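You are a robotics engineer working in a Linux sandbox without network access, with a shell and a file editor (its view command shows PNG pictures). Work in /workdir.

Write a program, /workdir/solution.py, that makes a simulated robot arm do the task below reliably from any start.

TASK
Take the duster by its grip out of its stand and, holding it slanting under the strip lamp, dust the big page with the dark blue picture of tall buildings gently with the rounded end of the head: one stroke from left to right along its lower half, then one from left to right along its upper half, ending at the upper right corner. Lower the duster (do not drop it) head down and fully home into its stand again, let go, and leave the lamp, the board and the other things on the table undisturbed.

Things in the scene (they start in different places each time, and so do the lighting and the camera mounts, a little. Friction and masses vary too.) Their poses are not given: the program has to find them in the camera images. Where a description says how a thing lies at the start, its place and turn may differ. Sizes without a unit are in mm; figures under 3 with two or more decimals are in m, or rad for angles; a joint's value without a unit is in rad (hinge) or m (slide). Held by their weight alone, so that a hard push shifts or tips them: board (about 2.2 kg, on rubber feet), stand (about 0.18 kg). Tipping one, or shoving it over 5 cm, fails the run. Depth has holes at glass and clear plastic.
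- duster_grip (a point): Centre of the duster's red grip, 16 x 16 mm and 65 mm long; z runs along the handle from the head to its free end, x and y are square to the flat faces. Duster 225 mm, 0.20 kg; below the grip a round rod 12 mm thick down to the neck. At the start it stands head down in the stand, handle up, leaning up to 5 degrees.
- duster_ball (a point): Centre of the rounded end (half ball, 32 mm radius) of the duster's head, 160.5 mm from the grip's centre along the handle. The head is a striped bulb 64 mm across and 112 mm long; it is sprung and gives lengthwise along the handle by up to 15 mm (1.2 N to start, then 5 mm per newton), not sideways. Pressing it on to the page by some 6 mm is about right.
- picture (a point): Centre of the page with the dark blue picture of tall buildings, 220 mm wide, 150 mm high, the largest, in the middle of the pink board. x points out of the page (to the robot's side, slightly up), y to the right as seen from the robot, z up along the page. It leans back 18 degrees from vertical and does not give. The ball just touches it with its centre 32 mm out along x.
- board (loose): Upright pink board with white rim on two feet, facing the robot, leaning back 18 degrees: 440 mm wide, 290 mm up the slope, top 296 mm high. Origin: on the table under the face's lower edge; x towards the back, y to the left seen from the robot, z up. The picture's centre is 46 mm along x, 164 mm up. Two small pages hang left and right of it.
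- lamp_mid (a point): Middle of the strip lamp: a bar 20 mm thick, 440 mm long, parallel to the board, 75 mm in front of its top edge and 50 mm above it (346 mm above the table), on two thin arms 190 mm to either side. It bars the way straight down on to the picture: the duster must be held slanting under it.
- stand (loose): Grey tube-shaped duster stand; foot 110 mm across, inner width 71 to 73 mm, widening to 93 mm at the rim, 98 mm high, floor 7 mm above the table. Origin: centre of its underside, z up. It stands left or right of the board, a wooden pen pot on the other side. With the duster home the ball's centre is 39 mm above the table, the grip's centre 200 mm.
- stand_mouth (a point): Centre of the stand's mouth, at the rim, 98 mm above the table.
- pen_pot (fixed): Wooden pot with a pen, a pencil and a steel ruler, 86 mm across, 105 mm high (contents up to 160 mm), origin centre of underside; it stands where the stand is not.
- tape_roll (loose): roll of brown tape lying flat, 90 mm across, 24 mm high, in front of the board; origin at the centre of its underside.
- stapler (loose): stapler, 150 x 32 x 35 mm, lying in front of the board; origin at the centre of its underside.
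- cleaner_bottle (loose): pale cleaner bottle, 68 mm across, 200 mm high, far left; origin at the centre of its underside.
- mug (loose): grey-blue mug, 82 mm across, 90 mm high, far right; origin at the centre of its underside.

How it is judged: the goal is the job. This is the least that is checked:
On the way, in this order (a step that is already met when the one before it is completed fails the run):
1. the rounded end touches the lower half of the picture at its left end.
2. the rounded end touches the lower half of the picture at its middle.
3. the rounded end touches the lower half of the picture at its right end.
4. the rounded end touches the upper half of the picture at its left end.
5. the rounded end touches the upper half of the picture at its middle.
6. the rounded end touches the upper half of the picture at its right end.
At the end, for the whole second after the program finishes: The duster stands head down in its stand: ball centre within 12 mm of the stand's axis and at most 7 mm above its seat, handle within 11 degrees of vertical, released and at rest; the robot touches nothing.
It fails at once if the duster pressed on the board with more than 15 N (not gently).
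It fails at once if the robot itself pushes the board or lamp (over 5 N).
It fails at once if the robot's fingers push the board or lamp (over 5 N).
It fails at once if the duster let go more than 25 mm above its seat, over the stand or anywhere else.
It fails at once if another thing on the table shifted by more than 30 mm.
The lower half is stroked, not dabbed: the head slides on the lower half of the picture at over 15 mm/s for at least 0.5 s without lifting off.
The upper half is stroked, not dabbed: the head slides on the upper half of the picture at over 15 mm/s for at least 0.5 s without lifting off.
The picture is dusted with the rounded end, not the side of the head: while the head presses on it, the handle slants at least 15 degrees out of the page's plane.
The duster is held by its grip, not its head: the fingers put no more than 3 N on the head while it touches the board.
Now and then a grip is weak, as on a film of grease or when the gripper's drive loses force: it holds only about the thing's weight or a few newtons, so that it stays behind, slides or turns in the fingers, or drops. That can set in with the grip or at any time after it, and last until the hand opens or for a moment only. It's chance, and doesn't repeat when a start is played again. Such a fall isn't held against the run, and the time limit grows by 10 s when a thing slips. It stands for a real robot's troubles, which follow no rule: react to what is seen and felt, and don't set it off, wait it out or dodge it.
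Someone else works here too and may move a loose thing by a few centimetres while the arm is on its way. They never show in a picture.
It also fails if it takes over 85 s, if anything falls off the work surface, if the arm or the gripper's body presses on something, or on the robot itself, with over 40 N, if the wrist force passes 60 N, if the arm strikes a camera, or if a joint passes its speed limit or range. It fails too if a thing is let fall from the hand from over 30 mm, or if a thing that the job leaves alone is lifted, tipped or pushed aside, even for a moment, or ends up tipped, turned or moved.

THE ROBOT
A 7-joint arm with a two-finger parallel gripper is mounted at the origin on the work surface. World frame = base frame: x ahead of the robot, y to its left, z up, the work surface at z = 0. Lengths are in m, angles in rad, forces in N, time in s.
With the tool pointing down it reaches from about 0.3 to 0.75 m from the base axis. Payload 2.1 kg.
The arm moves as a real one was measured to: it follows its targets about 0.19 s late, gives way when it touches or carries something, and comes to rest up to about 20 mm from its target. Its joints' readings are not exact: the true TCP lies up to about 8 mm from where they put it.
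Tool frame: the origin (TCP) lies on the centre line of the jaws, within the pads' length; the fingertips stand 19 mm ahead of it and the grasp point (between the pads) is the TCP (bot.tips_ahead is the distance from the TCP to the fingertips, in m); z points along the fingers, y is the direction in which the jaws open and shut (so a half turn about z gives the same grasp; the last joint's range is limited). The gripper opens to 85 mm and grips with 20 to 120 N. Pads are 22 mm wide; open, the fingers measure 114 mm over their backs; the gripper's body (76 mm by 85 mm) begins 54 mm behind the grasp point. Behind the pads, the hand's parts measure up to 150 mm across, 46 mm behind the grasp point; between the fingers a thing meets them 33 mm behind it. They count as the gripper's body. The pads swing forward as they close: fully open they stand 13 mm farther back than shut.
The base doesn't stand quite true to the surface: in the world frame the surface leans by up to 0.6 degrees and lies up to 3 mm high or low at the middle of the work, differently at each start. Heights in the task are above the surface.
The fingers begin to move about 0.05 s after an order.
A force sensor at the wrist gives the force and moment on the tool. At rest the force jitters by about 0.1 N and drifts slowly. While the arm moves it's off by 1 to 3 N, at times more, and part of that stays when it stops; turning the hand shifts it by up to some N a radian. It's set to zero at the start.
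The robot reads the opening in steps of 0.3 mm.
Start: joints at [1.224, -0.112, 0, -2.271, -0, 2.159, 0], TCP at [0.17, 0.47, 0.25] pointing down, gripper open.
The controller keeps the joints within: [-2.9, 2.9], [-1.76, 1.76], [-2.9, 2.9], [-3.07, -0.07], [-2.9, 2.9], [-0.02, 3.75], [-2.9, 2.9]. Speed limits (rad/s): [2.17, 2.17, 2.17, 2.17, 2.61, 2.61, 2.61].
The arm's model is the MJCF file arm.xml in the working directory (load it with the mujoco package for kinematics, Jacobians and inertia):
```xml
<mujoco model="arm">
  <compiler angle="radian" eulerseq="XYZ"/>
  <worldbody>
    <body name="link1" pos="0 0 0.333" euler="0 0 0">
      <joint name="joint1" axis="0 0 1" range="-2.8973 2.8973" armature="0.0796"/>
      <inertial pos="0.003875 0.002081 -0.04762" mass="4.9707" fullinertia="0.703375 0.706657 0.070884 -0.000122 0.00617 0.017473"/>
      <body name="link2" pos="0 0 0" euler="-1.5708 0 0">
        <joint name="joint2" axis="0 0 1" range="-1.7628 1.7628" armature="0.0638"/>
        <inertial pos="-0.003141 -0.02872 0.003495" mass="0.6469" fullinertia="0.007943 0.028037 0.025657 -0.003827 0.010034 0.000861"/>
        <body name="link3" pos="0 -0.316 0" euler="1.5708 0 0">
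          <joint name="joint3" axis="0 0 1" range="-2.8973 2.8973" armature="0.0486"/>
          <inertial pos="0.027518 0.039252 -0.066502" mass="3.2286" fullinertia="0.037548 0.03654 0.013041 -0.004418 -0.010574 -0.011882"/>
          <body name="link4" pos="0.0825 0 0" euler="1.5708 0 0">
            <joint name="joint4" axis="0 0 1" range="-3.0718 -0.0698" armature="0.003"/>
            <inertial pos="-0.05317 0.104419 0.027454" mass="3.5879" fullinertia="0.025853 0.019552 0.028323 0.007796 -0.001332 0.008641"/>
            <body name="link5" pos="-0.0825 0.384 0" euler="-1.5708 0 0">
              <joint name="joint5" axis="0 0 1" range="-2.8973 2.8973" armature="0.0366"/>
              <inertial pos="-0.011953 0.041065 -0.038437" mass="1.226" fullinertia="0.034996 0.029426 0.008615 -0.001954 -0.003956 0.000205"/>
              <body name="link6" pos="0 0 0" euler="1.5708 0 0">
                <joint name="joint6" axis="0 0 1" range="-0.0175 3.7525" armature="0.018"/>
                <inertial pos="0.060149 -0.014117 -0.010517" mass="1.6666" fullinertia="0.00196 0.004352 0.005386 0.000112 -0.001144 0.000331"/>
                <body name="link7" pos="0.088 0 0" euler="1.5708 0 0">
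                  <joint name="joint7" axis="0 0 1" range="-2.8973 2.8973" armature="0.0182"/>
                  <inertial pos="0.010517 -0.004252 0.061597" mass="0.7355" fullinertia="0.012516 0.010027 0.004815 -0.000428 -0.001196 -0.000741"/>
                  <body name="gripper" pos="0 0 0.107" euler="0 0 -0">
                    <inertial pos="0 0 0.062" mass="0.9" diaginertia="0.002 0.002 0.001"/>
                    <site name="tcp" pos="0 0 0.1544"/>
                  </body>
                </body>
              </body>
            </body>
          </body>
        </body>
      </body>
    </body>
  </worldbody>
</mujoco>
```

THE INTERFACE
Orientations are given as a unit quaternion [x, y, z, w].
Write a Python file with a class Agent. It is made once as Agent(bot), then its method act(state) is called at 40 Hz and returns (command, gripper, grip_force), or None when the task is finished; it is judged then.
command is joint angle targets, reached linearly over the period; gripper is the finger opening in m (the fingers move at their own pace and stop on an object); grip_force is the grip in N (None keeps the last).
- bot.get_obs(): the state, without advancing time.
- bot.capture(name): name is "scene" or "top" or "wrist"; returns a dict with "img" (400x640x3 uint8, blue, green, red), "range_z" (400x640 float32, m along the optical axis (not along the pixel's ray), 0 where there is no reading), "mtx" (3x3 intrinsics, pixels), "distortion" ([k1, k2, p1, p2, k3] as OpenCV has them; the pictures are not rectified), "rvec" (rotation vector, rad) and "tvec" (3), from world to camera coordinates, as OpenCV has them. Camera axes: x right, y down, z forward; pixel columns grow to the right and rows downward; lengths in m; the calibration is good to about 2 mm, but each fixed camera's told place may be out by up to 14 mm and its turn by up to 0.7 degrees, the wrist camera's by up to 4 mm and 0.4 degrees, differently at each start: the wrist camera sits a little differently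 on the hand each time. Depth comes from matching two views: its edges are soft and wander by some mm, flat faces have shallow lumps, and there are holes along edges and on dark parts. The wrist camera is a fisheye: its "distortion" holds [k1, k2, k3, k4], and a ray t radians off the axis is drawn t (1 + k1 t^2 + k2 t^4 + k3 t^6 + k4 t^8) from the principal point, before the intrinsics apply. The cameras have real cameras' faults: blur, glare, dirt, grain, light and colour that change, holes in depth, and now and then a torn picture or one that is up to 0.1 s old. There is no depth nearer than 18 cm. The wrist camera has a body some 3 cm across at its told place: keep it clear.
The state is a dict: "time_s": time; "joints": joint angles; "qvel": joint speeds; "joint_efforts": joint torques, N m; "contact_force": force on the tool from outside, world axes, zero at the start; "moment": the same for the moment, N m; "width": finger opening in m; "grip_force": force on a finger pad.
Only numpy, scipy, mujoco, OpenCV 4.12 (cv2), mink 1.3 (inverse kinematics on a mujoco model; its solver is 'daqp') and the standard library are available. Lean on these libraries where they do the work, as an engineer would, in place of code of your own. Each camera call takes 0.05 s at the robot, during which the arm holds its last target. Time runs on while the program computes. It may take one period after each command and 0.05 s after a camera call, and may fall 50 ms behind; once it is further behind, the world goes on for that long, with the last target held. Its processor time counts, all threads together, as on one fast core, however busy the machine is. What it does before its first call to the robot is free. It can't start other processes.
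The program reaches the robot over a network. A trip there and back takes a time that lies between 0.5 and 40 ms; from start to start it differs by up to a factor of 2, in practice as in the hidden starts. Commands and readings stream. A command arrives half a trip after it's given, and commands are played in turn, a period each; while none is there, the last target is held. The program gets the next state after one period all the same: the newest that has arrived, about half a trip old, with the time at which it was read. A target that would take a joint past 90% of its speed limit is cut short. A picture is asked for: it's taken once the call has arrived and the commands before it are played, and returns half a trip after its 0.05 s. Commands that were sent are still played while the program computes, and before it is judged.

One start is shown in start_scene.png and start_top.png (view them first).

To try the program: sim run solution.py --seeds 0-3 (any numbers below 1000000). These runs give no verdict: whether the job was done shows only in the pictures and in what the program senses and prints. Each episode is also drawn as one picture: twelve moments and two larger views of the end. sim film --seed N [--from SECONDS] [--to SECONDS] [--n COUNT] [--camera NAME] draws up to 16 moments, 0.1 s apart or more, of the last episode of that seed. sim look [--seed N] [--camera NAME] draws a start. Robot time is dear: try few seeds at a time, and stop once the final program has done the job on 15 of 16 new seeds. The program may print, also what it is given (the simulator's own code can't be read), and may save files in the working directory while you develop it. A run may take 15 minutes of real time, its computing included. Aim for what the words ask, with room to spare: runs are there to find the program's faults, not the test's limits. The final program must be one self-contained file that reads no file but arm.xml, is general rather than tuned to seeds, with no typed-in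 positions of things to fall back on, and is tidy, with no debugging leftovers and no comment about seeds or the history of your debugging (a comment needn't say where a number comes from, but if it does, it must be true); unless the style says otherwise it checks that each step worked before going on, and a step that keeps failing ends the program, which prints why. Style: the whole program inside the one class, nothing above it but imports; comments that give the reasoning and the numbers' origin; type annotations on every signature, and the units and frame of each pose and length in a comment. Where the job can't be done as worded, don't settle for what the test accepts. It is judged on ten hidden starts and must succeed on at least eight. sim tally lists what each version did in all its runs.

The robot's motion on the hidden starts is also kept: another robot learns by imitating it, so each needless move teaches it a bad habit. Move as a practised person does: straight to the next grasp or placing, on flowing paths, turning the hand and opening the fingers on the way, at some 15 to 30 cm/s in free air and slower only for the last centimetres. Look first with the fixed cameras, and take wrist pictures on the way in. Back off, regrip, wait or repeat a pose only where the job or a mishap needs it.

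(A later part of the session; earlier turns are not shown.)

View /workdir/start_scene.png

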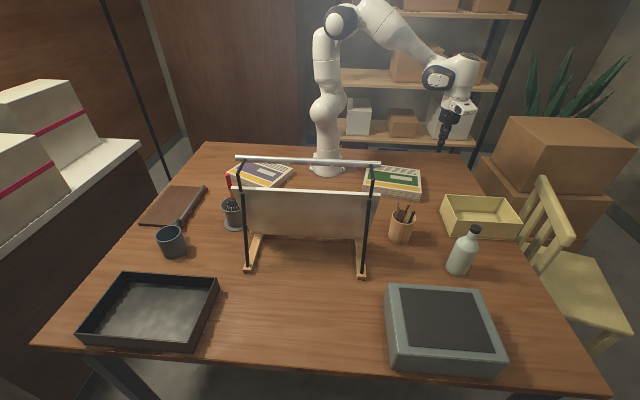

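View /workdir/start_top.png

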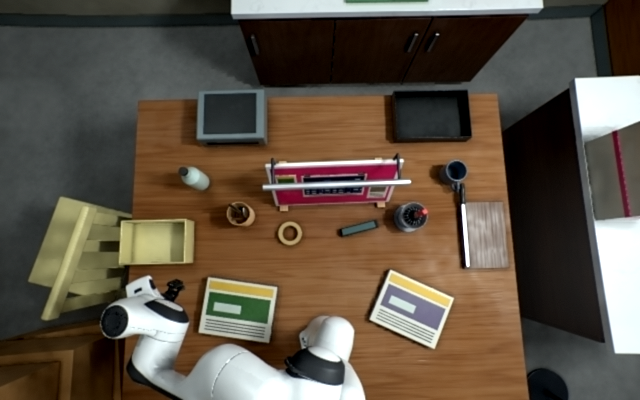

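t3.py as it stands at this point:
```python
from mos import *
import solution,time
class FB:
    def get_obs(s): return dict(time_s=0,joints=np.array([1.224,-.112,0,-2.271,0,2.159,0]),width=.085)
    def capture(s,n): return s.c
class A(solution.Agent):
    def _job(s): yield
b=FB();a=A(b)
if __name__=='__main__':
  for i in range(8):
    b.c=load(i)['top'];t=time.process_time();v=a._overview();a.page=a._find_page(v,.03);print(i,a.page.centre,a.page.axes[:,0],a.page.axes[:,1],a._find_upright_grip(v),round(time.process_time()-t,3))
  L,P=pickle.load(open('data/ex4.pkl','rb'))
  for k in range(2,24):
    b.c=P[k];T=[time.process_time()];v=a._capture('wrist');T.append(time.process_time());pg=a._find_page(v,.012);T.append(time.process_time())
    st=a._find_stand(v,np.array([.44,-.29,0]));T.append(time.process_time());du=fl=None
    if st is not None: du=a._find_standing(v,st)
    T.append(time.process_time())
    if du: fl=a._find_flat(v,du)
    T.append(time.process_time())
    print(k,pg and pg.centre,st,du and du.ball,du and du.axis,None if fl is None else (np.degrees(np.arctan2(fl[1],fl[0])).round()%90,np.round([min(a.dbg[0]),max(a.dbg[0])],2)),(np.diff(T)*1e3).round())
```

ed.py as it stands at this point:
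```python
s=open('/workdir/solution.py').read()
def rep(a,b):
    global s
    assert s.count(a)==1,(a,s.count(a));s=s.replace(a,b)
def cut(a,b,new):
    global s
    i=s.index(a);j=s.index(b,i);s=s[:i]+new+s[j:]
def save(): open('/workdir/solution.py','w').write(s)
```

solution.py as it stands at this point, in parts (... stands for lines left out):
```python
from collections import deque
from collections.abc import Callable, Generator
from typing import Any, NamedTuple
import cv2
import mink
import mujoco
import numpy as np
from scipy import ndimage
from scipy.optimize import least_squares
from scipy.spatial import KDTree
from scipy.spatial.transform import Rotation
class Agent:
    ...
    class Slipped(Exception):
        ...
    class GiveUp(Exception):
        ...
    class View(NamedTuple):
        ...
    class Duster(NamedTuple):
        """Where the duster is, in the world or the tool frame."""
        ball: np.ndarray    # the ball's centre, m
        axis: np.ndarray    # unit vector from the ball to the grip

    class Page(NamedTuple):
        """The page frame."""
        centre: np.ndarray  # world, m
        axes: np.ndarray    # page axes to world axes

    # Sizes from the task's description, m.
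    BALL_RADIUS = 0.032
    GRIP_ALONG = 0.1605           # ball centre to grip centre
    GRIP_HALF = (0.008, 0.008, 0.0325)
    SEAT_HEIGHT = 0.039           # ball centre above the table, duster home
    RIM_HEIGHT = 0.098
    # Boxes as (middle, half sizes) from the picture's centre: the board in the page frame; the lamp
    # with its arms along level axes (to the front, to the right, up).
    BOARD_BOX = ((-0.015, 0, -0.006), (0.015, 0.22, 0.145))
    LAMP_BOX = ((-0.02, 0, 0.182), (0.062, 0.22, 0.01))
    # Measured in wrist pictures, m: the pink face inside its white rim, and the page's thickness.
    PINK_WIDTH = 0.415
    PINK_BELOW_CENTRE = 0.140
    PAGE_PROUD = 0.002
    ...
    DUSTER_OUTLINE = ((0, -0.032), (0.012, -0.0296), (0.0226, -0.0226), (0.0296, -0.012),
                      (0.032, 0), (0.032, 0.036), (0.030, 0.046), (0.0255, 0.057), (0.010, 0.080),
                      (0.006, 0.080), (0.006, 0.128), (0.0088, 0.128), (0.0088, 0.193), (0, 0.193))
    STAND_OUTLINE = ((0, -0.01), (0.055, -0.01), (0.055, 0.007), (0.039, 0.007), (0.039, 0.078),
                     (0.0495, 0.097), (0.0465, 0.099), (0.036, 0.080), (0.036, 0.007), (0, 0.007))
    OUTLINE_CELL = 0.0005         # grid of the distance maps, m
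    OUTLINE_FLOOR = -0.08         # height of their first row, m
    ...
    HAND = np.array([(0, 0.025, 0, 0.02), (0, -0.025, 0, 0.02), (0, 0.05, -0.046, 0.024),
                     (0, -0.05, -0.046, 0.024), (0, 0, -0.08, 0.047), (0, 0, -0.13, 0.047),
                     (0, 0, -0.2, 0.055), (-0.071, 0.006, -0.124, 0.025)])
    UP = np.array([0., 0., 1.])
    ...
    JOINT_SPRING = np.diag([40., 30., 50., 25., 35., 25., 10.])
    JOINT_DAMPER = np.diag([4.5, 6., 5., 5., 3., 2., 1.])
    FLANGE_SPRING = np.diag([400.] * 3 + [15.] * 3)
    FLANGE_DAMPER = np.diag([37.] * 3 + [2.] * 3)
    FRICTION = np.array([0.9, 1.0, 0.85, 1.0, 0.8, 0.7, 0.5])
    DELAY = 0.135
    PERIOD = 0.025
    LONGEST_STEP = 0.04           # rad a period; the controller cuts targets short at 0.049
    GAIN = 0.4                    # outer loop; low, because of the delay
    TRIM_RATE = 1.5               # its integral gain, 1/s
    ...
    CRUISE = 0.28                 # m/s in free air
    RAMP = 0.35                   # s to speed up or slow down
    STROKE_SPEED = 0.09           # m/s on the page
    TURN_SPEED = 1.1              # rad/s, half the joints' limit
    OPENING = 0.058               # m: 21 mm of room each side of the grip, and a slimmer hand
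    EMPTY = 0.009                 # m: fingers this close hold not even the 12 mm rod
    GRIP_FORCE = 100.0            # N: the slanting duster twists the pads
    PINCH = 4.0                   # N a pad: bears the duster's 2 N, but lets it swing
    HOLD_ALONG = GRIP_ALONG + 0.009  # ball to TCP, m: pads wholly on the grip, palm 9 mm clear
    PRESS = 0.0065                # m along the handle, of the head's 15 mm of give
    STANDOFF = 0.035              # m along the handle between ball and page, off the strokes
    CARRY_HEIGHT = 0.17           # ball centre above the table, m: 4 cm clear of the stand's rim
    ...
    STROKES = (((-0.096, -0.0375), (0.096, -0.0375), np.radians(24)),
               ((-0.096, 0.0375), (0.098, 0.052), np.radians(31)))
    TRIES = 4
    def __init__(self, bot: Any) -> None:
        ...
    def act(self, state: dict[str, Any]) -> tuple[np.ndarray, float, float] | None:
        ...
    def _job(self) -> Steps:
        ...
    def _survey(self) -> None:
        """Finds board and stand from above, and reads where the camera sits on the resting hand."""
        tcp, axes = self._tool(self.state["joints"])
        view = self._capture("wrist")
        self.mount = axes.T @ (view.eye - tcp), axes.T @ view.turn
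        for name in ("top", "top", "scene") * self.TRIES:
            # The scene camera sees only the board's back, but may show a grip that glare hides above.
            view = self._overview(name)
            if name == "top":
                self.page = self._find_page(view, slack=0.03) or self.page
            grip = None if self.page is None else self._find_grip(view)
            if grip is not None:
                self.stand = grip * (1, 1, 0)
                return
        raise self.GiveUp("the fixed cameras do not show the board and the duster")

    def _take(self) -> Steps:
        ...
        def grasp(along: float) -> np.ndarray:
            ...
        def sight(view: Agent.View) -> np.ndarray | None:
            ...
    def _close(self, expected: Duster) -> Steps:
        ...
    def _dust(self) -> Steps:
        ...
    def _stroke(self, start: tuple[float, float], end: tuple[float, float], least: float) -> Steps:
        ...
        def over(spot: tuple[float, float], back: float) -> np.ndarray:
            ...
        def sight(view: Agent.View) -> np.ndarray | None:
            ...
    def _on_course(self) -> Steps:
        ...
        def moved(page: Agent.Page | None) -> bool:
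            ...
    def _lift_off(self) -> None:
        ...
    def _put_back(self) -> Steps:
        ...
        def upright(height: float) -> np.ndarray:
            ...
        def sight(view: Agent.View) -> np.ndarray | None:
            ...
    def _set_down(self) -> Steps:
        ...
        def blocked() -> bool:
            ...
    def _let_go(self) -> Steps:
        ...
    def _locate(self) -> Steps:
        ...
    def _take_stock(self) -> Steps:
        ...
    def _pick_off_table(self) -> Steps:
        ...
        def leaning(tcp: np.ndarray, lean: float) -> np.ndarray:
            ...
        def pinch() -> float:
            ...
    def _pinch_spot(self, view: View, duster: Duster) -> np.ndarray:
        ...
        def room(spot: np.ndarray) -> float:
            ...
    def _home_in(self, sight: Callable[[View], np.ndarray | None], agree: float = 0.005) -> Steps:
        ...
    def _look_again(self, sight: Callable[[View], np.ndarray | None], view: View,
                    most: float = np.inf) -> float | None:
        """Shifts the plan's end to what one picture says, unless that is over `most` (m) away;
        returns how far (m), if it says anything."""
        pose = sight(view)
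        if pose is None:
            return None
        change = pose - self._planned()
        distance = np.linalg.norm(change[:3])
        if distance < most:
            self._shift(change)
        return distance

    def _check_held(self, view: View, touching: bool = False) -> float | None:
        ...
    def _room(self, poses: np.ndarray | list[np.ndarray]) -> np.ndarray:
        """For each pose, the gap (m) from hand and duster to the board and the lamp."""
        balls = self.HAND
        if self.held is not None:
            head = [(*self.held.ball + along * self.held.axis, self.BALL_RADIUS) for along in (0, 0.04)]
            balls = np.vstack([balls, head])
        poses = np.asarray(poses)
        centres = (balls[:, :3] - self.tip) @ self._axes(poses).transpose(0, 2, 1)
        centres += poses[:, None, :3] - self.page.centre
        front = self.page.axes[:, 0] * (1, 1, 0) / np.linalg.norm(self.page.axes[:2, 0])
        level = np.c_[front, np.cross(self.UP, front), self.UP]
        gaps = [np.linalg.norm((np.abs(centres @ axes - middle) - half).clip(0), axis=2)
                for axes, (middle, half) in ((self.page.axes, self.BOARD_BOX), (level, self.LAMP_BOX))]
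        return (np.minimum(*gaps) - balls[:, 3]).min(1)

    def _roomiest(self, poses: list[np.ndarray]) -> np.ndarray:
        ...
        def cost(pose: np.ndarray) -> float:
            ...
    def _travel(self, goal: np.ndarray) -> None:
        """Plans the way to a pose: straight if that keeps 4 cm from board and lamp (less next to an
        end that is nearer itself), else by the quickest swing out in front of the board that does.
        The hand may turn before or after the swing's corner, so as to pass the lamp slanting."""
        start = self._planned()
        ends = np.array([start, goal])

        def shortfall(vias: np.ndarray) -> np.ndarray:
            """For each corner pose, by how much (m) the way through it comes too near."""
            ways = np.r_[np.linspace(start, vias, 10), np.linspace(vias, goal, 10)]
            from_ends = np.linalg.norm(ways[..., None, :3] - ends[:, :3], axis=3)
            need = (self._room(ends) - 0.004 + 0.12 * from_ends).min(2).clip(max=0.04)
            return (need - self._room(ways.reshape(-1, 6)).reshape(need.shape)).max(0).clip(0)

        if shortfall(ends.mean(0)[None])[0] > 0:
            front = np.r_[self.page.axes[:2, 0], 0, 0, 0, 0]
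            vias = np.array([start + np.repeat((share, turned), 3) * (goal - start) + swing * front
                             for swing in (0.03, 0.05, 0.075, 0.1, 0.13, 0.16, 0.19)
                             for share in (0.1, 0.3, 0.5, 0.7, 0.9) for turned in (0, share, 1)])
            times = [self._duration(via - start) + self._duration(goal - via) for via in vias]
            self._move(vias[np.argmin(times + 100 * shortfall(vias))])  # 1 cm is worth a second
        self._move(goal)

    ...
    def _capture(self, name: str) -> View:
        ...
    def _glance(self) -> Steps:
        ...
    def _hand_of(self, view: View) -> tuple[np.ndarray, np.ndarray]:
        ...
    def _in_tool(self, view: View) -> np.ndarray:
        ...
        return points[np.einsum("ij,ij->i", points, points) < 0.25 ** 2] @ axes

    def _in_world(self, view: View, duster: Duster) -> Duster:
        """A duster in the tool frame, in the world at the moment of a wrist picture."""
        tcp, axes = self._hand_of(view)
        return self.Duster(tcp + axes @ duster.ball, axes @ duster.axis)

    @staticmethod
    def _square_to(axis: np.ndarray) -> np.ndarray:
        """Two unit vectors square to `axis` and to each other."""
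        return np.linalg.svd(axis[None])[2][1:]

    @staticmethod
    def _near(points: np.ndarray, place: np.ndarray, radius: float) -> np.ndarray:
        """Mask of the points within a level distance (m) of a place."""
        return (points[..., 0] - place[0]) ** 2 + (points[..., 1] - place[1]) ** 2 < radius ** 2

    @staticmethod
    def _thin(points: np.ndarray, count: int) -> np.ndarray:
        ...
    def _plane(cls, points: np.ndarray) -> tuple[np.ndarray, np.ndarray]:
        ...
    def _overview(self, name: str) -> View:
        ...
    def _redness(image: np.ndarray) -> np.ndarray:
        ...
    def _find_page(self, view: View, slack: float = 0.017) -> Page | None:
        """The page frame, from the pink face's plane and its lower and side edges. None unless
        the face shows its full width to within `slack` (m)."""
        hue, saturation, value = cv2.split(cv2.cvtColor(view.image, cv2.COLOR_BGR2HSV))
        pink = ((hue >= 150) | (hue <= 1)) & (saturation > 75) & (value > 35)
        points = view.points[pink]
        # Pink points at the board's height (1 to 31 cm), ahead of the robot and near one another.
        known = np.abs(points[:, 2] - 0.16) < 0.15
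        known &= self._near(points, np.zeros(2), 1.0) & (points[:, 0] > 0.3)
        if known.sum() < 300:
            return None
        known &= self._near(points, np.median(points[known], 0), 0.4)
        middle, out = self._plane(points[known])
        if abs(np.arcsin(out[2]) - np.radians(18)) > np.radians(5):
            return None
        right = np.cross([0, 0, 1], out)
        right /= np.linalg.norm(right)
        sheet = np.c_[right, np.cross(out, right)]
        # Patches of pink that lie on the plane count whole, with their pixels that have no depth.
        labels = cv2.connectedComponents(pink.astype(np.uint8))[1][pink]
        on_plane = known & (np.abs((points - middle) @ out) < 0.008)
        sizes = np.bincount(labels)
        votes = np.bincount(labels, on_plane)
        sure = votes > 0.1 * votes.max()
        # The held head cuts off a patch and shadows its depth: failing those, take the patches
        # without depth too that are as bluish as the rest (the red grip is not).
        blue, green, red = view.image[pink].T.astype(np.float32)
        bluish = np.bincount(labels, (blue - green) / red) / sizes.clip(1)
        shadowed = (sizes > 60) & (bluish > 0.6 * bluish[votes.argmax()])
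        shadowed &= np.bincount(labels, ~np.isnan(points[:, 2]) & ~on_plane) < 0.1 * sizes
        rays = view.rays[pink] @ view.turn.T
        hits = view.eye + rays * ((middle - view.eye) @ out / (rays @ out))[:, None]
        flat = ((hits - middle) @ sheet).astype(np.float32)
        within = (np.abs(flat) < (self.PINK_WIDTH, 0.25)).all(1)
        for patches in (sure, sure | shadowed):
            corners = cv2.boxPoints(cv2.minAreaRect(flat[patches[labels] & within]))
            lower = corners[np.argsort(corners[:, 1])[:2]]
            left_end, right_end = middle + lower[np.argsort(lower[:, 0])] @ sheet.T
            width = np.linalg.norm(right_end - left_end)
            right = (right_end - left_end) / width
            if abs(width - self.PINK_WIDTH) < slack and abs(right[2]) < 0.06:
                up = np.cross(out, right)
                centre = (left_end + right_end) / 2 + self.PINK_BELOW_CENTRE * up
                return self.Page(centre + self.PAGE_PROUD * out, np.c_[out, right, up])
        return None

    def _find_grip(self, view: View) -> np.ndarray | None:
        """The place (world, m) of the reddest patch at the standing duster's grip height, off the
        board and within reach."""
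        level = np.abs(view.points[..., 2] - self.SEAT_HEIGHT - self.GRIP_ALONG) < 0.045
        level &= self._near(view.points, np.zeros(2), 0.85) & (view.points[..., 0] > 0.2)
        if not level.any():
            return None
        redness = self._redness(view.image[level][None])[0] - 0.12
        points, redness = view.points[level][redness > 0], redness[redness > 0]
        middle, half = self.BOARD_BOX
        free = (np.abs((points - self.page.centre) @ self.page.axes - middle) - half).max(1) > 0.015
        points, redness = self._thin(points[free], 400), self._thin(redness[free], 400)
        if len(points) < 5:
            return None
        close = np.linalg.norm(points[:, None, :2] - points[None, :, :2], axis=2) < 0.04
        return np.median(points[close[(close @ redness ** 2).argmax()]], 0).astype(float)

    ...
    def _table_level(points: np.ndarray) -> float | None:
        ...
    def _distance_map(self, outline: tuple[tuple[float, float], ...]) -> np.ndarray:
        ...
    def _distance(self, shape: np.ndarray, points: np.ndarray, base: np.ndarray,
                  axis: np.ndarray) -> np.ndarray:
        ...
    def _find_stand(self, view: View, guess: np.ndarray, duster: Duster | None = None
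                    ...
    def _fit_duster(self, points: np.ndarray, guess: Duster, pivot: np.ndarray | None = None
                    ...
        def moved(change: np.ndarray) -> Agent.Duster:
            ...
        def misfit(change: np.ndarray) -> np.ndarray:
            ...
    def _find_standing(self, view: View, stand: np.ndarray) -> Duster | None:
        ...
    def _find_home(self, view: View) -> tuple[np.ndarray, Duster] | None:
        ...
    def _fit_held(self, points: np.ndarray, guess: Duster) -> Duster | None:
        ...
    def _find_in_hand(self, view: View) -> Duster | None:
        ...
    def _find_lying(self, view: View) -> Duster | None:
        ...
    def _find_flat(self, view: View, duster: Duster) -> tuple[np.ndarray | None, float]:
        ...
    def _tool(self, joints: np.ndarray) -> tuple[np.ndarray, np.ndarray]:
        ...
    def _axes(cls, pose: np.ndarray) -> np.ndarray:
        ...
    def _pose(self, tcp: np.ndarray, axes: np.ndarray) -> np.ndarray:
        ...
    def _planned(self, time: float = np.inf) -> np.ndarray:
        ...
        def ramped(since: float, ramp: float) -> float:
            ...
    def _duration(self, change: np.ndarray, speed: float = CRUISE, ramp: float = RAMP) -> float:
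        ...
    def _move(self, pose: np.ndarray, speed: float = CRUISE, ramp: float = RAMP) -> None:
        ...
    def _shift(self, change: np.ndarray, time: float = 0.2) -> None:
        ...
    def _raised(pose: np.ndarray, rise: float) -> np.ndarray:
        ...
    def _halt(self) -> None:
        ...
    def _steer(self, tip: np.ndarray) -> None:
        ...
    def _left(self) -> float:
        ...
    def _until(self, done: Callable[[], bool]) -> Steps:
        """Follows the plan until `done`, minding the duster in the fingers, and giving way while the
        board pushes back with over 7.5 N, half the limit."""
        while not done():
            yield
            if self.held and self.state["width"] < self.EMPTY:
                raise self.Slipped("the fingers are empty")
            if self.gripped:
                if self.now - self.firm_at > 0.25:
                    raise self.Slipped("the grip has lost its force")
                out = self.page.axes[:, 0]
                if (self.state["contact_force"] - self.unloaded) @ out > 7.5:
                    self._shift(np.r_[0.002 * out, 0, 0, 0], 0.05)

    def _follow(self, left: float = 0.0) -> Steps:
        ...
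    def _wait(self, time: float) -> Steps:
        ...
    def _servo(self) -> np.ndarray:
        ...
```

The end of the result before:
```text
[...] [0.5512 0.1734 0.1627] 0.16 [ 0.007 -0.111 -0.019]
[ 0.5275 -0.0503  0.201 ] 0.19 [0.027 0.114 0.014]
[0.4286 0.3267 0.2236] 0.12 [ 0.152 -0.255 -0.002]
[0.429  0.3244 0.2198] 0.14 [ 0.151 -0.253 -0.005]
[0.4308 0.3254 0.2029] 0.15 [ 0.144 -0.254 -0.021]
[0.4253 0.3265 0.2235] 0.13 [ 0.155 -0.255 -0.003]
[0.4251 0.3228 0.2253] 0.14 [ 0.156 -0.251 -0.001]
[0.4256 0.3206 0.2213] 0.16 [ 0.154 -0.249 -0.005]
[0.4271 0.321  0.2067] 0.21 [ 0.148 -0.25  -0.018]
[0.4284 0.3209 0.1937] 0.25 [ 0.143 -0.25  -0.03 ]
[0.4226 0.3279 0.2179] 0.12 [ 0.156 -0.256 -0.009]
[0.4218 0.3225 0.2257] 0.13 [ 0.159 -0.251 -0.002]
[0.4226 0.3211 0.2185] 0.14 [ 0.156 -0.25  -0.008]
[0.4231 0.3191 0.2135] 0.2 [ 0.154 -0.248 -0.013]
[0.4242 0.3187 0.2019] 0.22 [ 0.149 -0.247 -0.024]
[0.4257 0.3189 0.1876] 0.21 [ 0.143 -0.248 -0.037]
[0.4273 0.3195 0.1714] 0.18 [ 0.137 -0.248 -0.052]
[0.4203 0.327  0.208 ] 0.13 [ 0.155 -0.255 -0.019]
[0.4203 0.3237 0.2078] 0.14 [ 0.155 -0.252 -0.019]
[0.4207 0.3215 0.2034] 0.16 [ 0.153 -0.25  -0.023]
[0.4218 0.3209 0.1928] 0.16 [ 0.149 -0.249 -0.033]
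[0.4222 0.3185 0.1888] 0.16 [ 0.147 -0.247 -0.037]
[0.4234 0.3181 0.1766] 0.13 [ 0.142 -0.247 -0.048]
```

```bash
cd /workdir && mkdir -p look && cat > grab.py <<'E'
import pickle,time,cv2
class Agent:
    def __init__(s,bot):
        P=[(n,bot.capture(n)) for n in ('wrist','top','top','scene')]
        P=[(n,dict(c,img=cv2.imencode('.png',c['img'])[1],range_z=cv2.imencode('.png',(c['range_z']*5000).clip(0,65535).astype('u2'))[1])) for n,c in P]
        f='look/g_%d.pkl'%(time.time()*1e6%1e12);pickle.dump(P,open(f,'wb'));print(f)
    def act(s,st): return None
E
sim run grab.py --seeds 200-239 > g.txt; python - <<'P'
import re,os
for l in open('/workdir/g.txt'):
    m=re.match(r'seed (\d+):',l)
    if m: seed=m[1]
    m=re.search(r'look/g_\d+.pkl',l)
    if m: os.rename('/workdir/'+m[0],f'/workdir/look/{seed}.pkl')
P
head -5 g.txt; ls look | wc -l
cat > t12.py <<'E'
from t3 import *
import glob,sys
def dec(c): return dict(c,img=cv2.imdecode(c['img'],1),range_z=(cv2.imdecode(c['range_z'],-1)/5000).astype('f4'))
sets=[(f[5:-4],[(n,dec(c)) for n,c in pickle.load(open(f,'rb'))]) for f in sorted(glob.glob('look/2*.pkl'))]
sets.append(('105',[(n,c) for t,n,c in run(105)[1][:2]]))
if __name__=='__main__':
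  for s,P in sets:
    a.page=None;a.rays={};o=[]
    for n,c in P[1:]:
        b.c=c;v=a._overview(n)
        if n=='top':
            p=a._find_page(v,.03);a.page=p or a.page
            if not p: o.append('NOPAGE')
        g=a.page and a._find_grip(v)
        if g is None: o.append('none');continue
        fr=a.page.axes[:,0]*(1,1,0);fr/=np.linalg.norm(fr);d=g-a.page.centre
        o.append('%4.0f %4.0f z%3.0f'%(d@fr*1e3,d@a.page.axes[:,1]*1e3,g[2]*1e3))
    print(s,a.page and a.page.centre.round(3),' | '.join(o))
E
python t12.py
```

```text
seed 200: ran (1.66 s)
  peaks (forces smoothed over 0.04 s; joint_speed as a share of its limit): {'wrist_N': 0.04, 'joint_speed': 0.0}
  printed:
    look/g_221319242349.pkl
seed 201: ran (1.64 s)
40
200 [0.622 0.006 0.152]  162 -413 z209 |  160 -411 z205 |  142 -414 z200
201 [0.517 0.013 0.161]   70 -404 z199 |   72 -403 z203 |   56 -404 z195
202 [ 0.623 -0.01   0.155]  159  387 z199 |  159  385 z201 |  157  390 z198
203 [ 0.607 -0.033  0.169]  148 -318 z194 |  151 -317 z191 | none
204 None NOPAGE | none | NOPAGE | none | none
205 [0.535 0.055 0.168]  184 -237 z198 |  184 -234 z203 |  186 -232 z221
206 [ 0.709 -0.03   0.148]  164  238 z195 |  166  236 z206 |  176  232 z185
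207 [0.604 0.003 0.164]   83  398 z192 |   83  399 z195 |   77  395 z196
208 [ 0.615 -0.052  0.164]  177  359 z191 |  175  360 z197 |  165  356 z196
209 [ 0.673 -0.022  0.166]  249  425 z192 |  246  424 z200 |  252  412 z209
210 [ 0.555 -0.082  0.165]  216  321 z195 |  216  322 z193 |  210  303 z199
211 [ 0.659 -0.051  0.159]  107 -451 z194 |  106 -451 z194 |   98 -450 z198
212 [0.53  0.046 0.167]   26  304 z197 |   25  308 z193 |   22  293 z200
213 [ 0.603 -0.014  0.171]   77 -333 z194 |   74 -332 z195 |   54 -321 z203
214 [0.555 0.032 0.161]  198  329 z199 |  197  325 z203 |  178  329 z201
215 [ 0.7   -0.034  0.159]  255 -423 z197 |  258 -422 z195 |  238 -435 z200
216 [ 0.589 -0.05   0.169]  197  344 z195 |  196  346 z192 |  186  367 z196
217 [ 0.6   -0.021  0.156]   65 -355 z194 |   65 -354 z211 |   60 -348 z201
218 [ 0.557 -0.105  0.168]   28 -508 z189 |   29 -508 z183 |   24 -523 z199
219 [ 0.636 -0.01   0.154]  123  356 z199 |  126  355 z190 |  123  351 z199
220 [ 0.699 -0.063  0.159]  167  223 z197 |  168  223 z197 |  157  226 z194
221 [0.538 0.053 0.158]  134 -338 z195 |  136 -338 z192 |  115 -322 z204
222 [0.617 0.022 0.164]   74 -412 z200 |   74 -415 z202 |   44 -413 z198
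223 [0.547 0.107 0.163]  153  479 z192 |  152  475 z200 |  155  492 z196
224 [ 0.577 -0.045  0.158]  222 -323 z203 |  221 -328 z192 |  217 -320 z202
225 [ 0.554 -0.061  0.165]  213 -354 z191 |  215 -356 z187 |  215 -356 z196
226 [ 0.508 -0.059  0.162]   -0  337 z190 |    5  339 z192 |   14  327 z200
227 [0.568 0.101 0.17 ]  181  372 z202 |  179  370 z201 |  158  363 z199
228 [ 0.648 -0.029  0.16 ]  313 -397 z185 |  314 -398 z195 |  306 -402 z201
229 [0.595 0.037 0.159]  227 -296 z205 |  229 -299 z200 |  207 -279 z196
230 [0.5   0.105 0.165]  188  516 z199 |  185  518 z200 |  189  526 z201
231 [ 0.58  -0.062  0.162]   63  318 z205 |   62  320 z191 |   74  321 z200
232 [ 0.7   -0.017  0.153]  236 -244 z206 |  231 -247 z201 |  221 -252 z216
233 [0.599 0.017 0.17 ]  118 -327 z191 |  120 -326 z194 |   95 -303 z205
234 [ 0.57  -0.086  0.155]  184  168 z205 |  179  167 z188 |  180  146 z192
235 [0.545 0.001 0.168]   35  338 z204 |   36  341 z191 |   43  356 z205
236 [ 0.538 -0.127  0.166]   44 -392 z197 |   43 -394 z196 |   31 -397 z202
237 [ 0.53  -0.057  0.164]   55 -399 z195 |   54 -397 z196 |   49 -380 z201
238 [0.597 0.021 0.164]   93  362 z202 |   94  363 z195 |   52  366 z200
239 [ 0.619 -0.059  0.175]  191 -281 z208 |  189 -283 z210 |  194 -290 z201
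105 [0.556 0.062 0.179]   19 -121 z217
```

```bash
cd /workdir && cat > t13.py <<'E'
from t12 import *
P=dict(sets)['204'];ims=[]
for n,c in P[1:3]:
    b.c=c;v=a._overview(n)
    hue,sat,val=cv2.split(cv2.cvtColor(v.image,cv2.COLOR_BGR2HSV))
    pink=((hue>=150)|(hue<=1))&(sat>75)&(val>35)
    im2=v.image.copy();im2[pink]=(0,255,0)
    z=np.nan_to_num(v.points[...,2]);zz=cv2.applyColorMap((z.clip(0,.4)*600).astype('u1'),2)
    w=np.s_[110:250,190:410]
    ims.append(np.hstack([v.image[w],im2[w],zz[w]]))
    print(pink.sum(),(pink&(np.abs(v.points[...,2]-.16)<.15)).sum())
cv2.imwrite('m2.png',cv2.resize(np.vstack(ims),None,fx=3,fy=3,interpolation=0))
E
python t13.py
```

View /workdir/m2.png

```text
3528 3397
3531 3356
```

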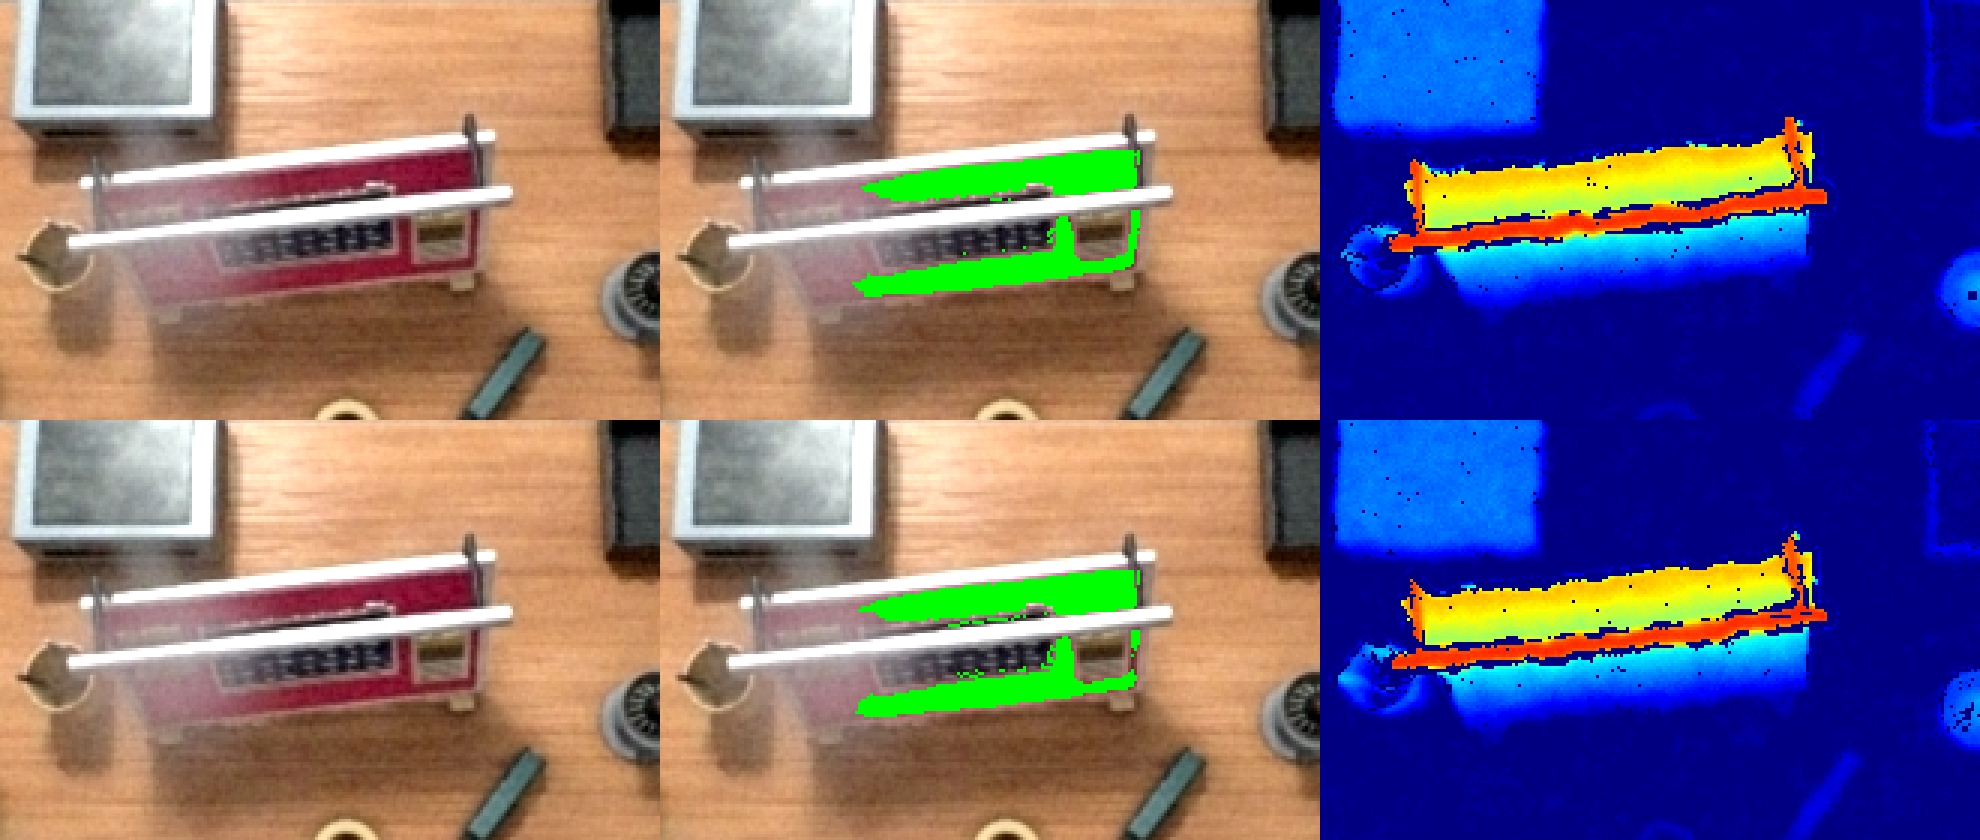

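```bash
cd /workdir && cat > e6.py <<'E'
from ed import *
rep('''                self.page = self._find_page(view, slack=0.03) or self.page''','''                self.page = self._find_page(view, slack=0.03) or self._find_lamp(view) or self.page''')
rep('''        axes: np.ndarray    # page axes to world axes
''','''        axes: np.ndarray    # page axes to world axes

        @property
        def level(self) -> np.ndarray:
            """Level axes (to the front, to the right, up) to world axes."""
            front = np.r_[self.axes[:2, 0] / np.linalg.norm(self.axes[:2, 0]), 0]
            return np.c_[front, (-front[1], front[0], 0), (0, 0, 1)]
''')
rep('''        front = self.page.axes[:, 0] * (1, 1, 0) / np.linalg.norm(self.page.axes[:2, 0])
        level = np.c_[front, np.cross(self.UP, front), self.UP]
        gaps = [np.linalg.norm((np.abs(centres @ axes - middle) - half).clip(0), axis=2)
                for axes, (middle, half) in ((self.page.axes, self.BOARD_BOX), (level, self.LAMP_BOX))]
''','''        gaps = [np.linalg.norm((np.abs(centres @ axes - middle) - half).clip(0), axis=2)
                for axes, (middle, half) in ((self.page.axes, self.BOARD_BOX),
                                             (self.page.level, self.LAMP_BOX))]
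''')
rep('''            front = np.r_[self.page.axes[:2, 0], 0, 0, 0, 0]''','''            front = np.r_[self.page.level[:, 0], 0, 0, 0]''')
rep('''    def _find_grip(self, view: View) -> np.ndarray | None:
        """The place (world, m) of the reddest patch at the standing duster's grip height, off the
        board and within reach."""''','''    def _find_lamp(self, view: View) -> Page | None:
        """The page frame from depth alone, for when dirt on a fixed camera's lens hides the pink.
        The lamp is the one 440 mm bar 346 mm up; the picture's centre is 31 mm behind it and 164 mm up."""
        high = (np.abs(view.points[..., 2] - 0.35) < 0.02) & self._near(view.points, np.zeros(2), 0.9)
        points = self._thin(view.points[high & (view.points[..., 0] > 0.35), :2], 1000)
        if len(points) < 50:
            return None
        line = cv2.fitLine(points, cv2.DIST_WELSCH, 0.01, 1e-4, 1e-3).ravel().astype(float)
        right, middle = -line[:2] * np.sign(line[1]), line[2:]
        front = np.array([right[1], -right[0]])
        bar = (points - middle)[np.abs((points - middle) @ front) < 0.015] @ right
        if len(bar) < 50 or abs(np.ptp(bar) - 0.44) > 0.03:
            return None
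        centre = np.r_[middle + right * (bar.min() + bar.max()) / 2 - 0.031 * front, 0.164]
        out = np.r_[front * np.cos(self.LEAN), np.sin(self.LEAN)]
        right = np.r_[right, 0]
        return self.Page(centre, np.c_[out, right, np.cross(out, right)])

    def _find_grip(self, view: View) -> np.ndarray | None:
        """The place (world, m) of the reddest patch at the standing duster's grip height, within
        reach and where a stand has room: 10 cm in front of the picture, or past the board's ends.
        Nearer in, pink pixels with the lamp's smeared depth would pass for a grip."""''')
rep('''        middle, half = self.BOARD_BOX
        free = (np.abs((points - self.page.centre) @ self.page.axes - middle) - half).max(1) > 0.015
''','''        front, right, _ = ((points - self.page.centre) @ self.page.level).T
        free = (front > 0.1) | (np.abs(right) > 0.245)
''')
rep('''abs(np.arcsin(out[2]) - np.radians(18))''','''abs(np.arcsin(out[2]) - self.LEAN)''')
rep('''    RIM_HEIGHT = 0.098
''','''    RIM_HEIGHT = 0.098
    LEAN = np.radians(18)         # of the board, rad
''')
rep('''        if distance < most:
            self._shift(change)
''','''        if 0.07 < distance < most:  # bent that far, the way might lead through the lamp
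            self._halt()
            self._travel(pose)
        elif distance < most:
            self._shift(change)
''')
rep('''        """Follows the plan until `done`, minding the duster in the fingers, and giving way while the
        board pushes back with over 7.5 N, half the limit."""
        while not done():
            yield
''','''        """Follows the plan until `done`, minding the duster in the fingers, and giving way while the
        board pushes back with over 7.5 N, half the limit."""
        while not done():
            yield
            if np.linalg.norm(self.force) > 20:  # no part of the job needs half of that
                raise self.GiveUp("the hand has run into something")
''')
save()
E
python e6.py; cat > t14.py <<'E'
from t12 import *
for s,P in sets:
    a.rays={};o=[]
    for n,c in P[1:]:
        b.c=c;v=a._overview(n)
        if n=='top':
            p=a._find_page(v,.03);l=a._find_lamp(v);a.page=p or l
            o.append('nolamp' if not l else 'nopink' if not p else '%s %.1f'%(((l.centre-p.centre)@p.level*1e3).round().astype(int),np.degrees(l.level[:,1]@p.level[:,0])))
        g=a._find_grip(v)
        if g is None: o.append('none');continue
        o.append(str(((g-a.page.centre)@a.page.level*1e3)[:2].round().astype(int)))
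        v.image[a._near(v.points,g,.05)]=128
        g2=a._find_grip(v)
        if g2 is not None: o.append('SECOND %s'%g2.round(2))
    print(s,' '.join(o))
E
python t14.py
```

```text
200 [ 2 -3 -3] 0.1 [ 162 -413] [-3  0 12] -0.4 [ 160 -411] [ 142 -414] SECOND [0.47 0.46 0.2 ]
201 [-3  0  2] -0.0 [  70 -404] [-3 -1  3] -0.1 [  72 -403] [  56 -404] SECOND [0.45 0.45 0.19]
202 [-2 -3  7] 0.2 [159 387] [-4 -2  9] 0.3 [159 385] [157 390]
203 [ 0 -5 -1] 0.1 [ 148 -319] [ 1 -1 -5] 0.1 [ 151 -318] none
204 nopink [104 422] nopink [105 422] [109 415]
205 [ 0  1 -4] 0.1 [ 184 -237] [ 0  3 -4] -0.4 [ 184 -234] [ 186 -232] SECOND [0.3  0.33 0.19]
206 [-7 -4 19] 0.2 [164 238] [-7 -5 16] 0.4 [166 236] [176 232] SECOND [0.55 0.51 0.19]
207 [-3  3  1] -0.2 [ 83 398] [-4  3  0] -0.2 [ 83 399] [ 77 395]
208 [-3 -7 -1] -0.0 [177 359] [-2 -3  0] -0.1 [175 360] [165 356]
209 [-1 -1 -2] 0.1 [249 425] [-1 -3 -2] 0.0 [246 424] [252 412]
210 [-2 -5 -3] -0.3 [216 322] [-3 -5 -1] -0.4 [216 323] SECOND [0.6  0.53 0.18] [210 304]
211 [-4 -6  5] 0.1 [ 107 -451] [-4 -6  5] 0.2 [ 106 -451] [  98 -450]
212 [ 1 -4 -2] 0.7 [ 26 305] [ 1 -4 -3] 0.7 [ 25 308] [ 22 294]
213 [ 1  1 -8] -0.0 [  77 -333] [ 1 -1 -7] -0.2 [  74 -332] [  54 -321]
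214 [-1 -4  5] 0.6 [198 329] [-1 -3  3] 0.6 [197 325] [178 328]
215 [-4  0  3] -0.3 [ 255 -423] [-3  0  5] -0.1 [ 258 -422] [ 238 -434]
216 [-2 -1 -5] 0.1 [197 344] [-1 -2 -5] -0.0 [196 346] [186 367]
217 [-5 -3 11] -0.0 [  65 -355] [-5 -2  8] 0.1 [  65 -353] [  60 -348] SECOND [0.5  0.35 0.19]
218 [-1 -4 -6] 0.0 [  28 -508] [-2 -1 -4] 0.1 [  29 -508] [  24 -523]
219 [-8  1 14] -0.3 [123 356] [-7  0 10] -0.5 [126 355] [123 351]
220 [-2  0  6] -0.5 [167 223] SECOND [0.56 0.54 0.18] [-1  1  5] 0.1 [168 223] SECOND [0.56 0.53 0.2 ] [157 226] SECOND [0.57 0.53 0.2 ]
221 [-5  1  4] 0.8 [ 134 -339] [-5 -3  6] 0.3 [ 136 -338] [ 115 -322] SECOND [0.61 0.44 0.18]
222 [-3 -6  1] -0.7 [  74 -412] [-2 -5  0] -0.1 [  74 -415] [  44 -414] SECOND [0.59 0.54 0.19]
223 [ 2 -1  1] 0.4 [153 479] [1 2 1] 0.8 [152 474] [155 492]
224 [-5 -2  5] 0.1 [ 222 -323] [-5  1  6] -0.0 [ 221 -328] [ 217 -320]
225 [-4 -3  0] -0.2 [ 213 -354] [-3  0 -1] -0.2 [ 215 -357] [ 215 -357]
226 [ -3 -10   1] -0.3 [  0 337] [-3 -9  2] 0.3 [  5 339] SECOND [0.22 0.44 0.24] [ 14 327]
227 [ 0  4 -9] -0.1 [181 372] [ 0  2 -6] -0.3 [179 370] [158 363] SECOND [0.56 0.48 0.19]
228 [-5 -1 10] -0.2 [ 313 -398] [-2  0  4] -0.3 [ 314 -398] [ 306 -402]
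229 [-7  1  5] 0.2 [ 227 -297] [-7  1  5] 0.1 [ 229 -299] [ 207 -279]
230 [ 0 -2  2] 0.2 [188 516] [ 0  0 -1] -0.1 [185 519] [189 527]
231 [ 0 -6  2] 0.2 [ 63 318] [ 0 -6  2] 0.6 [ 62 320] [ 74 321]
232 [-5 -8  9] -0.0 [ 236 -245] [-5 -5 11] -0.1 [ 231 -247] [ 221 -252]
233 [ 0 -2 -5] 0.6 [ 118 -328] [ 0 -1 -6] 0.6 [ 120 -327] [  95 -303]
234 [-6 -2 11] 0.4 [184 168] SECOND [0.22 0.44 0.24] [-5  1  9] 0.4 [179 167] [180 146]
235 [ 0  1 -1] -0.6 [ 35 338] [ 0  2 -4] -0.5 [ 36 341] [ 43 357] SECOND [0.6  0.47 0.19]
236 [ 2 -4 -2] -0.4 [  44 -392] [ 2  0 -2] -0.2 [  43 -395] [  31 -397] SECOND [0.44 0.29 0.2 ]
237 [-3 -2 -2] 0.2 [  55 -399] [-3 -3  0] 0.1 [  54 -397] [  49 -380]
238 [-2  4 -2] -0.3 [ 93 362] [-2  1  0] 0.2 [ 94 363] [ 52 366] SECOND [0.62 0.51 0.19]
239 [  4  -6 -12] 0.4 [ 191 -281] [  3  -5 -11] 0.5 [ 189 -282] [ 194 -290]
105 [  3   0 -15] 0.2 [ 150 -250]
```

```bash
cd /workdir && cat > t15.py <<'E'
from t12 import *
def sc(v,g):
    m=a._near(v.points,g,.04)&(np.abs(v.points[...,2]-.1995)<.045)
    r=(a._redness(v.image[m][None])[0]-.12).clip(0);return '%.2f(%d,%d)'%((r**2).sum(),(r>0).sum(),m.sum())
for s,P in sets:
    a.rays={};o=[]
    for n,c in P[1:]:
        b.c=c;v=a._overview(n)
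        if n=='top': a.page=a._find_lamp(v)
        g=a._find_grip(v)
        if g is None: o.append('none');continue
        o.append('| '+sc(v,g))
        v.image[a._near(v.points,g,.05)]=128
        g2=a._find_grip(v)
        if g2 is not None: o.append('2nd '+sc(v,g2))
    print(s,' '.join(o))
E
python t15.py
```

```text
200 | 1.61(38,38) | 3.80(47,47) | 6.02(84,93) 2nd 0.04(1,13)
201 | 1.48(46,46) | 1.95(35,35) | 9.05(87,90) 2nd 0.13(2,17)
202 | 3.06(38,38) | 2.57(31,31) | 3.24(58,61)
203 | 3.34(49,49) | 2.13(37,37) none
204 | 1.79(45,45) | 2.52(50,50) | 5.78(75,78)
205 | 1.17(39,39) | 0.99(32,32) | 1.03(16,17) 2nd 0.19(3,8)
206 | 0.54(15,15) | 0.94(21,21) | 6.23(49,52) 2nd 0.75(13,129)
207 | 0.54(37,38) | 0.65(37,37) | 6.50(70,78)
208 | 1.40(45,45) | 1.38(42,42) | 2.14(52,54)
209 | 2.96(40,40) | 3.13(39,39) | 0.05(47,61)
210 | 5.76(40,40) | 6.75(37,37) 2nd 0.15(14,84) | 4.32(61,65)
211 | 0.56(55,60) | 0.51(48,49) | 5.48(88,95)
212 | 2.20(28,28) | 2.23(28,28) | 6.29(61,64)
213 | 2.23(47,47) | 2.38(31,31) | 5.81(65,68)
214 | 0.87(33,33) | 0.74(23,23) | 1.47(67,69)
215 | 1.40(51,51) | 1.58(47,47) | 1.49(75,81)
216 | 5.14(41,41) | 4.97(51,51) | 4.71(51,56)
217 | 2.37(32,32) | 2.10(18,18) | 3.28(75,76) 2nd 0.21(3,6)
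218 | 0.08(17,25) | 0.13(18,28) | 1.78(72,79)
219 | 1.68(48,48) | 0.99(30,30) | 2.29(81,88)
220 | 5.82(37,37) 2nd 0.55(13,104) | 5.79(47,47) 2nd 0.75(20,89) | 2.57(53,63) 2nd 0.54(8,157)
221 | 5.95(36,36) | 7.02(33,33) | 6.64(66,70) 2nd 0.01(10,139)
222 | 4.12(50,53) | 3.86(44,47) | 10.84(87,97) 2nd 0.23(14,142)
223 | 5.14(42,42) | 3.76(30,30) | 4.26(64,64)
224 | 1.20(32,34) | 1.12(34,36) | 3.97(55,58)
225 | 3.29(28,28) | 3.06(35,35) | 4.68(51,54)
226 | 2.80(37,37) | 1.72(21,21) 2nd 0.03(3,7) | 2.63(64,64)
227 | 0.78(23,23) | 0.76(31,32) | 7.11(60,61) 2nd 0.01(9,109)
228 | 0.19(25,25) | 0.19(27,27) | 4.74(48,57)
229 | 2.78(30,30) | 2.88(37,37) | 2.79(57,63)
230 | 3.55(46,46) | 2.62(37,38) | 2.54(52,52)
231 | 1.47(23,23) | 2.21(34,34) | 2.65(76,78)
232 | 1.17(41,41) | 0.79(36,40) | 1.92(31,34)
233 | 0.52(29,34) | 0.48(21,21) | 0.05(57,79)
234 | 1.21(27,27) 2nd 0.11(2,7) | 3.32(30,30) | 1.91(69,70)
235 | 1.83(32,32) | 2.23(43,43) | 4.72(55,56) 2nd 0.03(13,133)
236 | 2.27(45,45) | 2.16(39,39) | 1.79(69,75) 2nd 0.00(1,14)
237 | 1.97(40,40) | 1.23(28,28) | 3.39(65,67)
238 | 0.78(35,37) | 0.90(40,41) | 7.92(89,96) 2nd 0.22(8,130)
239 | 0.01(15,36) | 0.01(16,28) | 4.75(82,85)
105 | 0.06(21,36)
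```

```bash
cd /workdir && cat > e7.py <<'E'
from ed import *
cut('''        redness = self._redness(view.image[level][None])[0] - 0.12''','''    @staticmethod
    def _table_level''','''        points, redness = view.points[level], self._redness(view.image[level][None])[0] - 0.12
        front, right, _ = ((points - self.page.centre) @ self.page.level).T
        red = (redness > 0) & ((front > 0.1) | (np.abs(right) > 0.245))
        seeds = self._thin(points[red], 60)
        patches = np.linalg.norm(seeds[:, None, :2] - points[:, :2], axis=2) < 0.04
        # The grip stands alone at its height and is red all over; a bottle is red in spots at most.
        patches = patches[(patches & red).sum(1) > np.maximum(0.33 * patches.sum(1), 7)] & red
        if len(patches) == 0:
            return None
        return np.median(points[patches[(patches @ redness ** 2).argmax()]], 0).astype(float)

''')
rep('seeds = self._thin(points[red], 60)','middles = self._thin(points[red], 60)')
rep('np.linalg.norm(seeds[:, None, :2] - points[:, :2], axis=2) < 0.04','self._near(points, middles.T[..., None], 0.04)')
rep('''        """The page frame from depth alone, for when dirt on a fixed camera's lens hides the pink.
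        The lamp is the one 440 mm bar 346 mm up; the picture's centre is 31 mm behind it and 164 mm up."""''','''        """The page frame from depth alone, for when dirt on a fixed camera's lens hides the pink.
        By the task's sizes the lamp is a 440 mm bar 346 mm up, and the picture's centre lies 31 mm
        behind it and 164 mm up."""''')
save()
E
python e7.py; python t14.py | grep -e SECOND -e none -e '^105' -e ^239 -e ^218; python - <<'E'
from t3 import *
for s in (105,32,28,21,27):
    L,P,ev=run(s);b.c=P[1][2];a.rays={};a.page=a._find_lamp(a._overview('top'));o=[];T=0
    for t,n,c in P[:6]+P[-2:]:
        if n=='wrist':
            b.c=c;v=a._capture(n);t0=time.process_time();g=a._find_grip(v);T=max(T,time.process_time()-t0);o.append(None if g is None else g[:2].round(2))
    print(s,*o,round(T,3))
E
awk 'length>104{print FILENAME":"FNR": "length}' solution.py
```

```text
203 [ 0 -5 -1] 0.1 [ 148 -319] [ 1 -1 -5] 0.1 [ 151 -318] none
218 [-1 -4 -6] 0.0 [  28 -508] [-2 -1 -4] 0.1 [  29 -508] [  24 -523]
239 [  4  -6 -12] 0.4 [ 191 -281] [  3  -5 -11] 0.5 [ 189 -282] [ 194 -290]
105 [  3   0 -15] 0.2 [ 150 -250]
105 [0.41 0.32] [0.42 0.3 ] [0.42 0.3 ] [0.41 0.31] [0.41 0.3 ] None None 0.049
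32 [0.58 0.36] [0.58 0.35] [0.58 0.35] [0.58 0.34] None None [0.57 0.34] 0.02
28 None [ 0.53 -0.29] [ 0.53 -0.29] [ 0.53 -0.29] None None [ 0.51 -0.28] 0.02
21 [0.5  0.29] [0.5  0.27] [0.5  0.27] [0.5  0.27] [0.5  0.27] None [0.49 0.26] 0.07
27 None [ 0.37 -0.42] [ 0.37 -0.42] [ 0.36 -0.42] [ 0.37 -0.42] None [ 0.37 -0.4 ] 0.016
```

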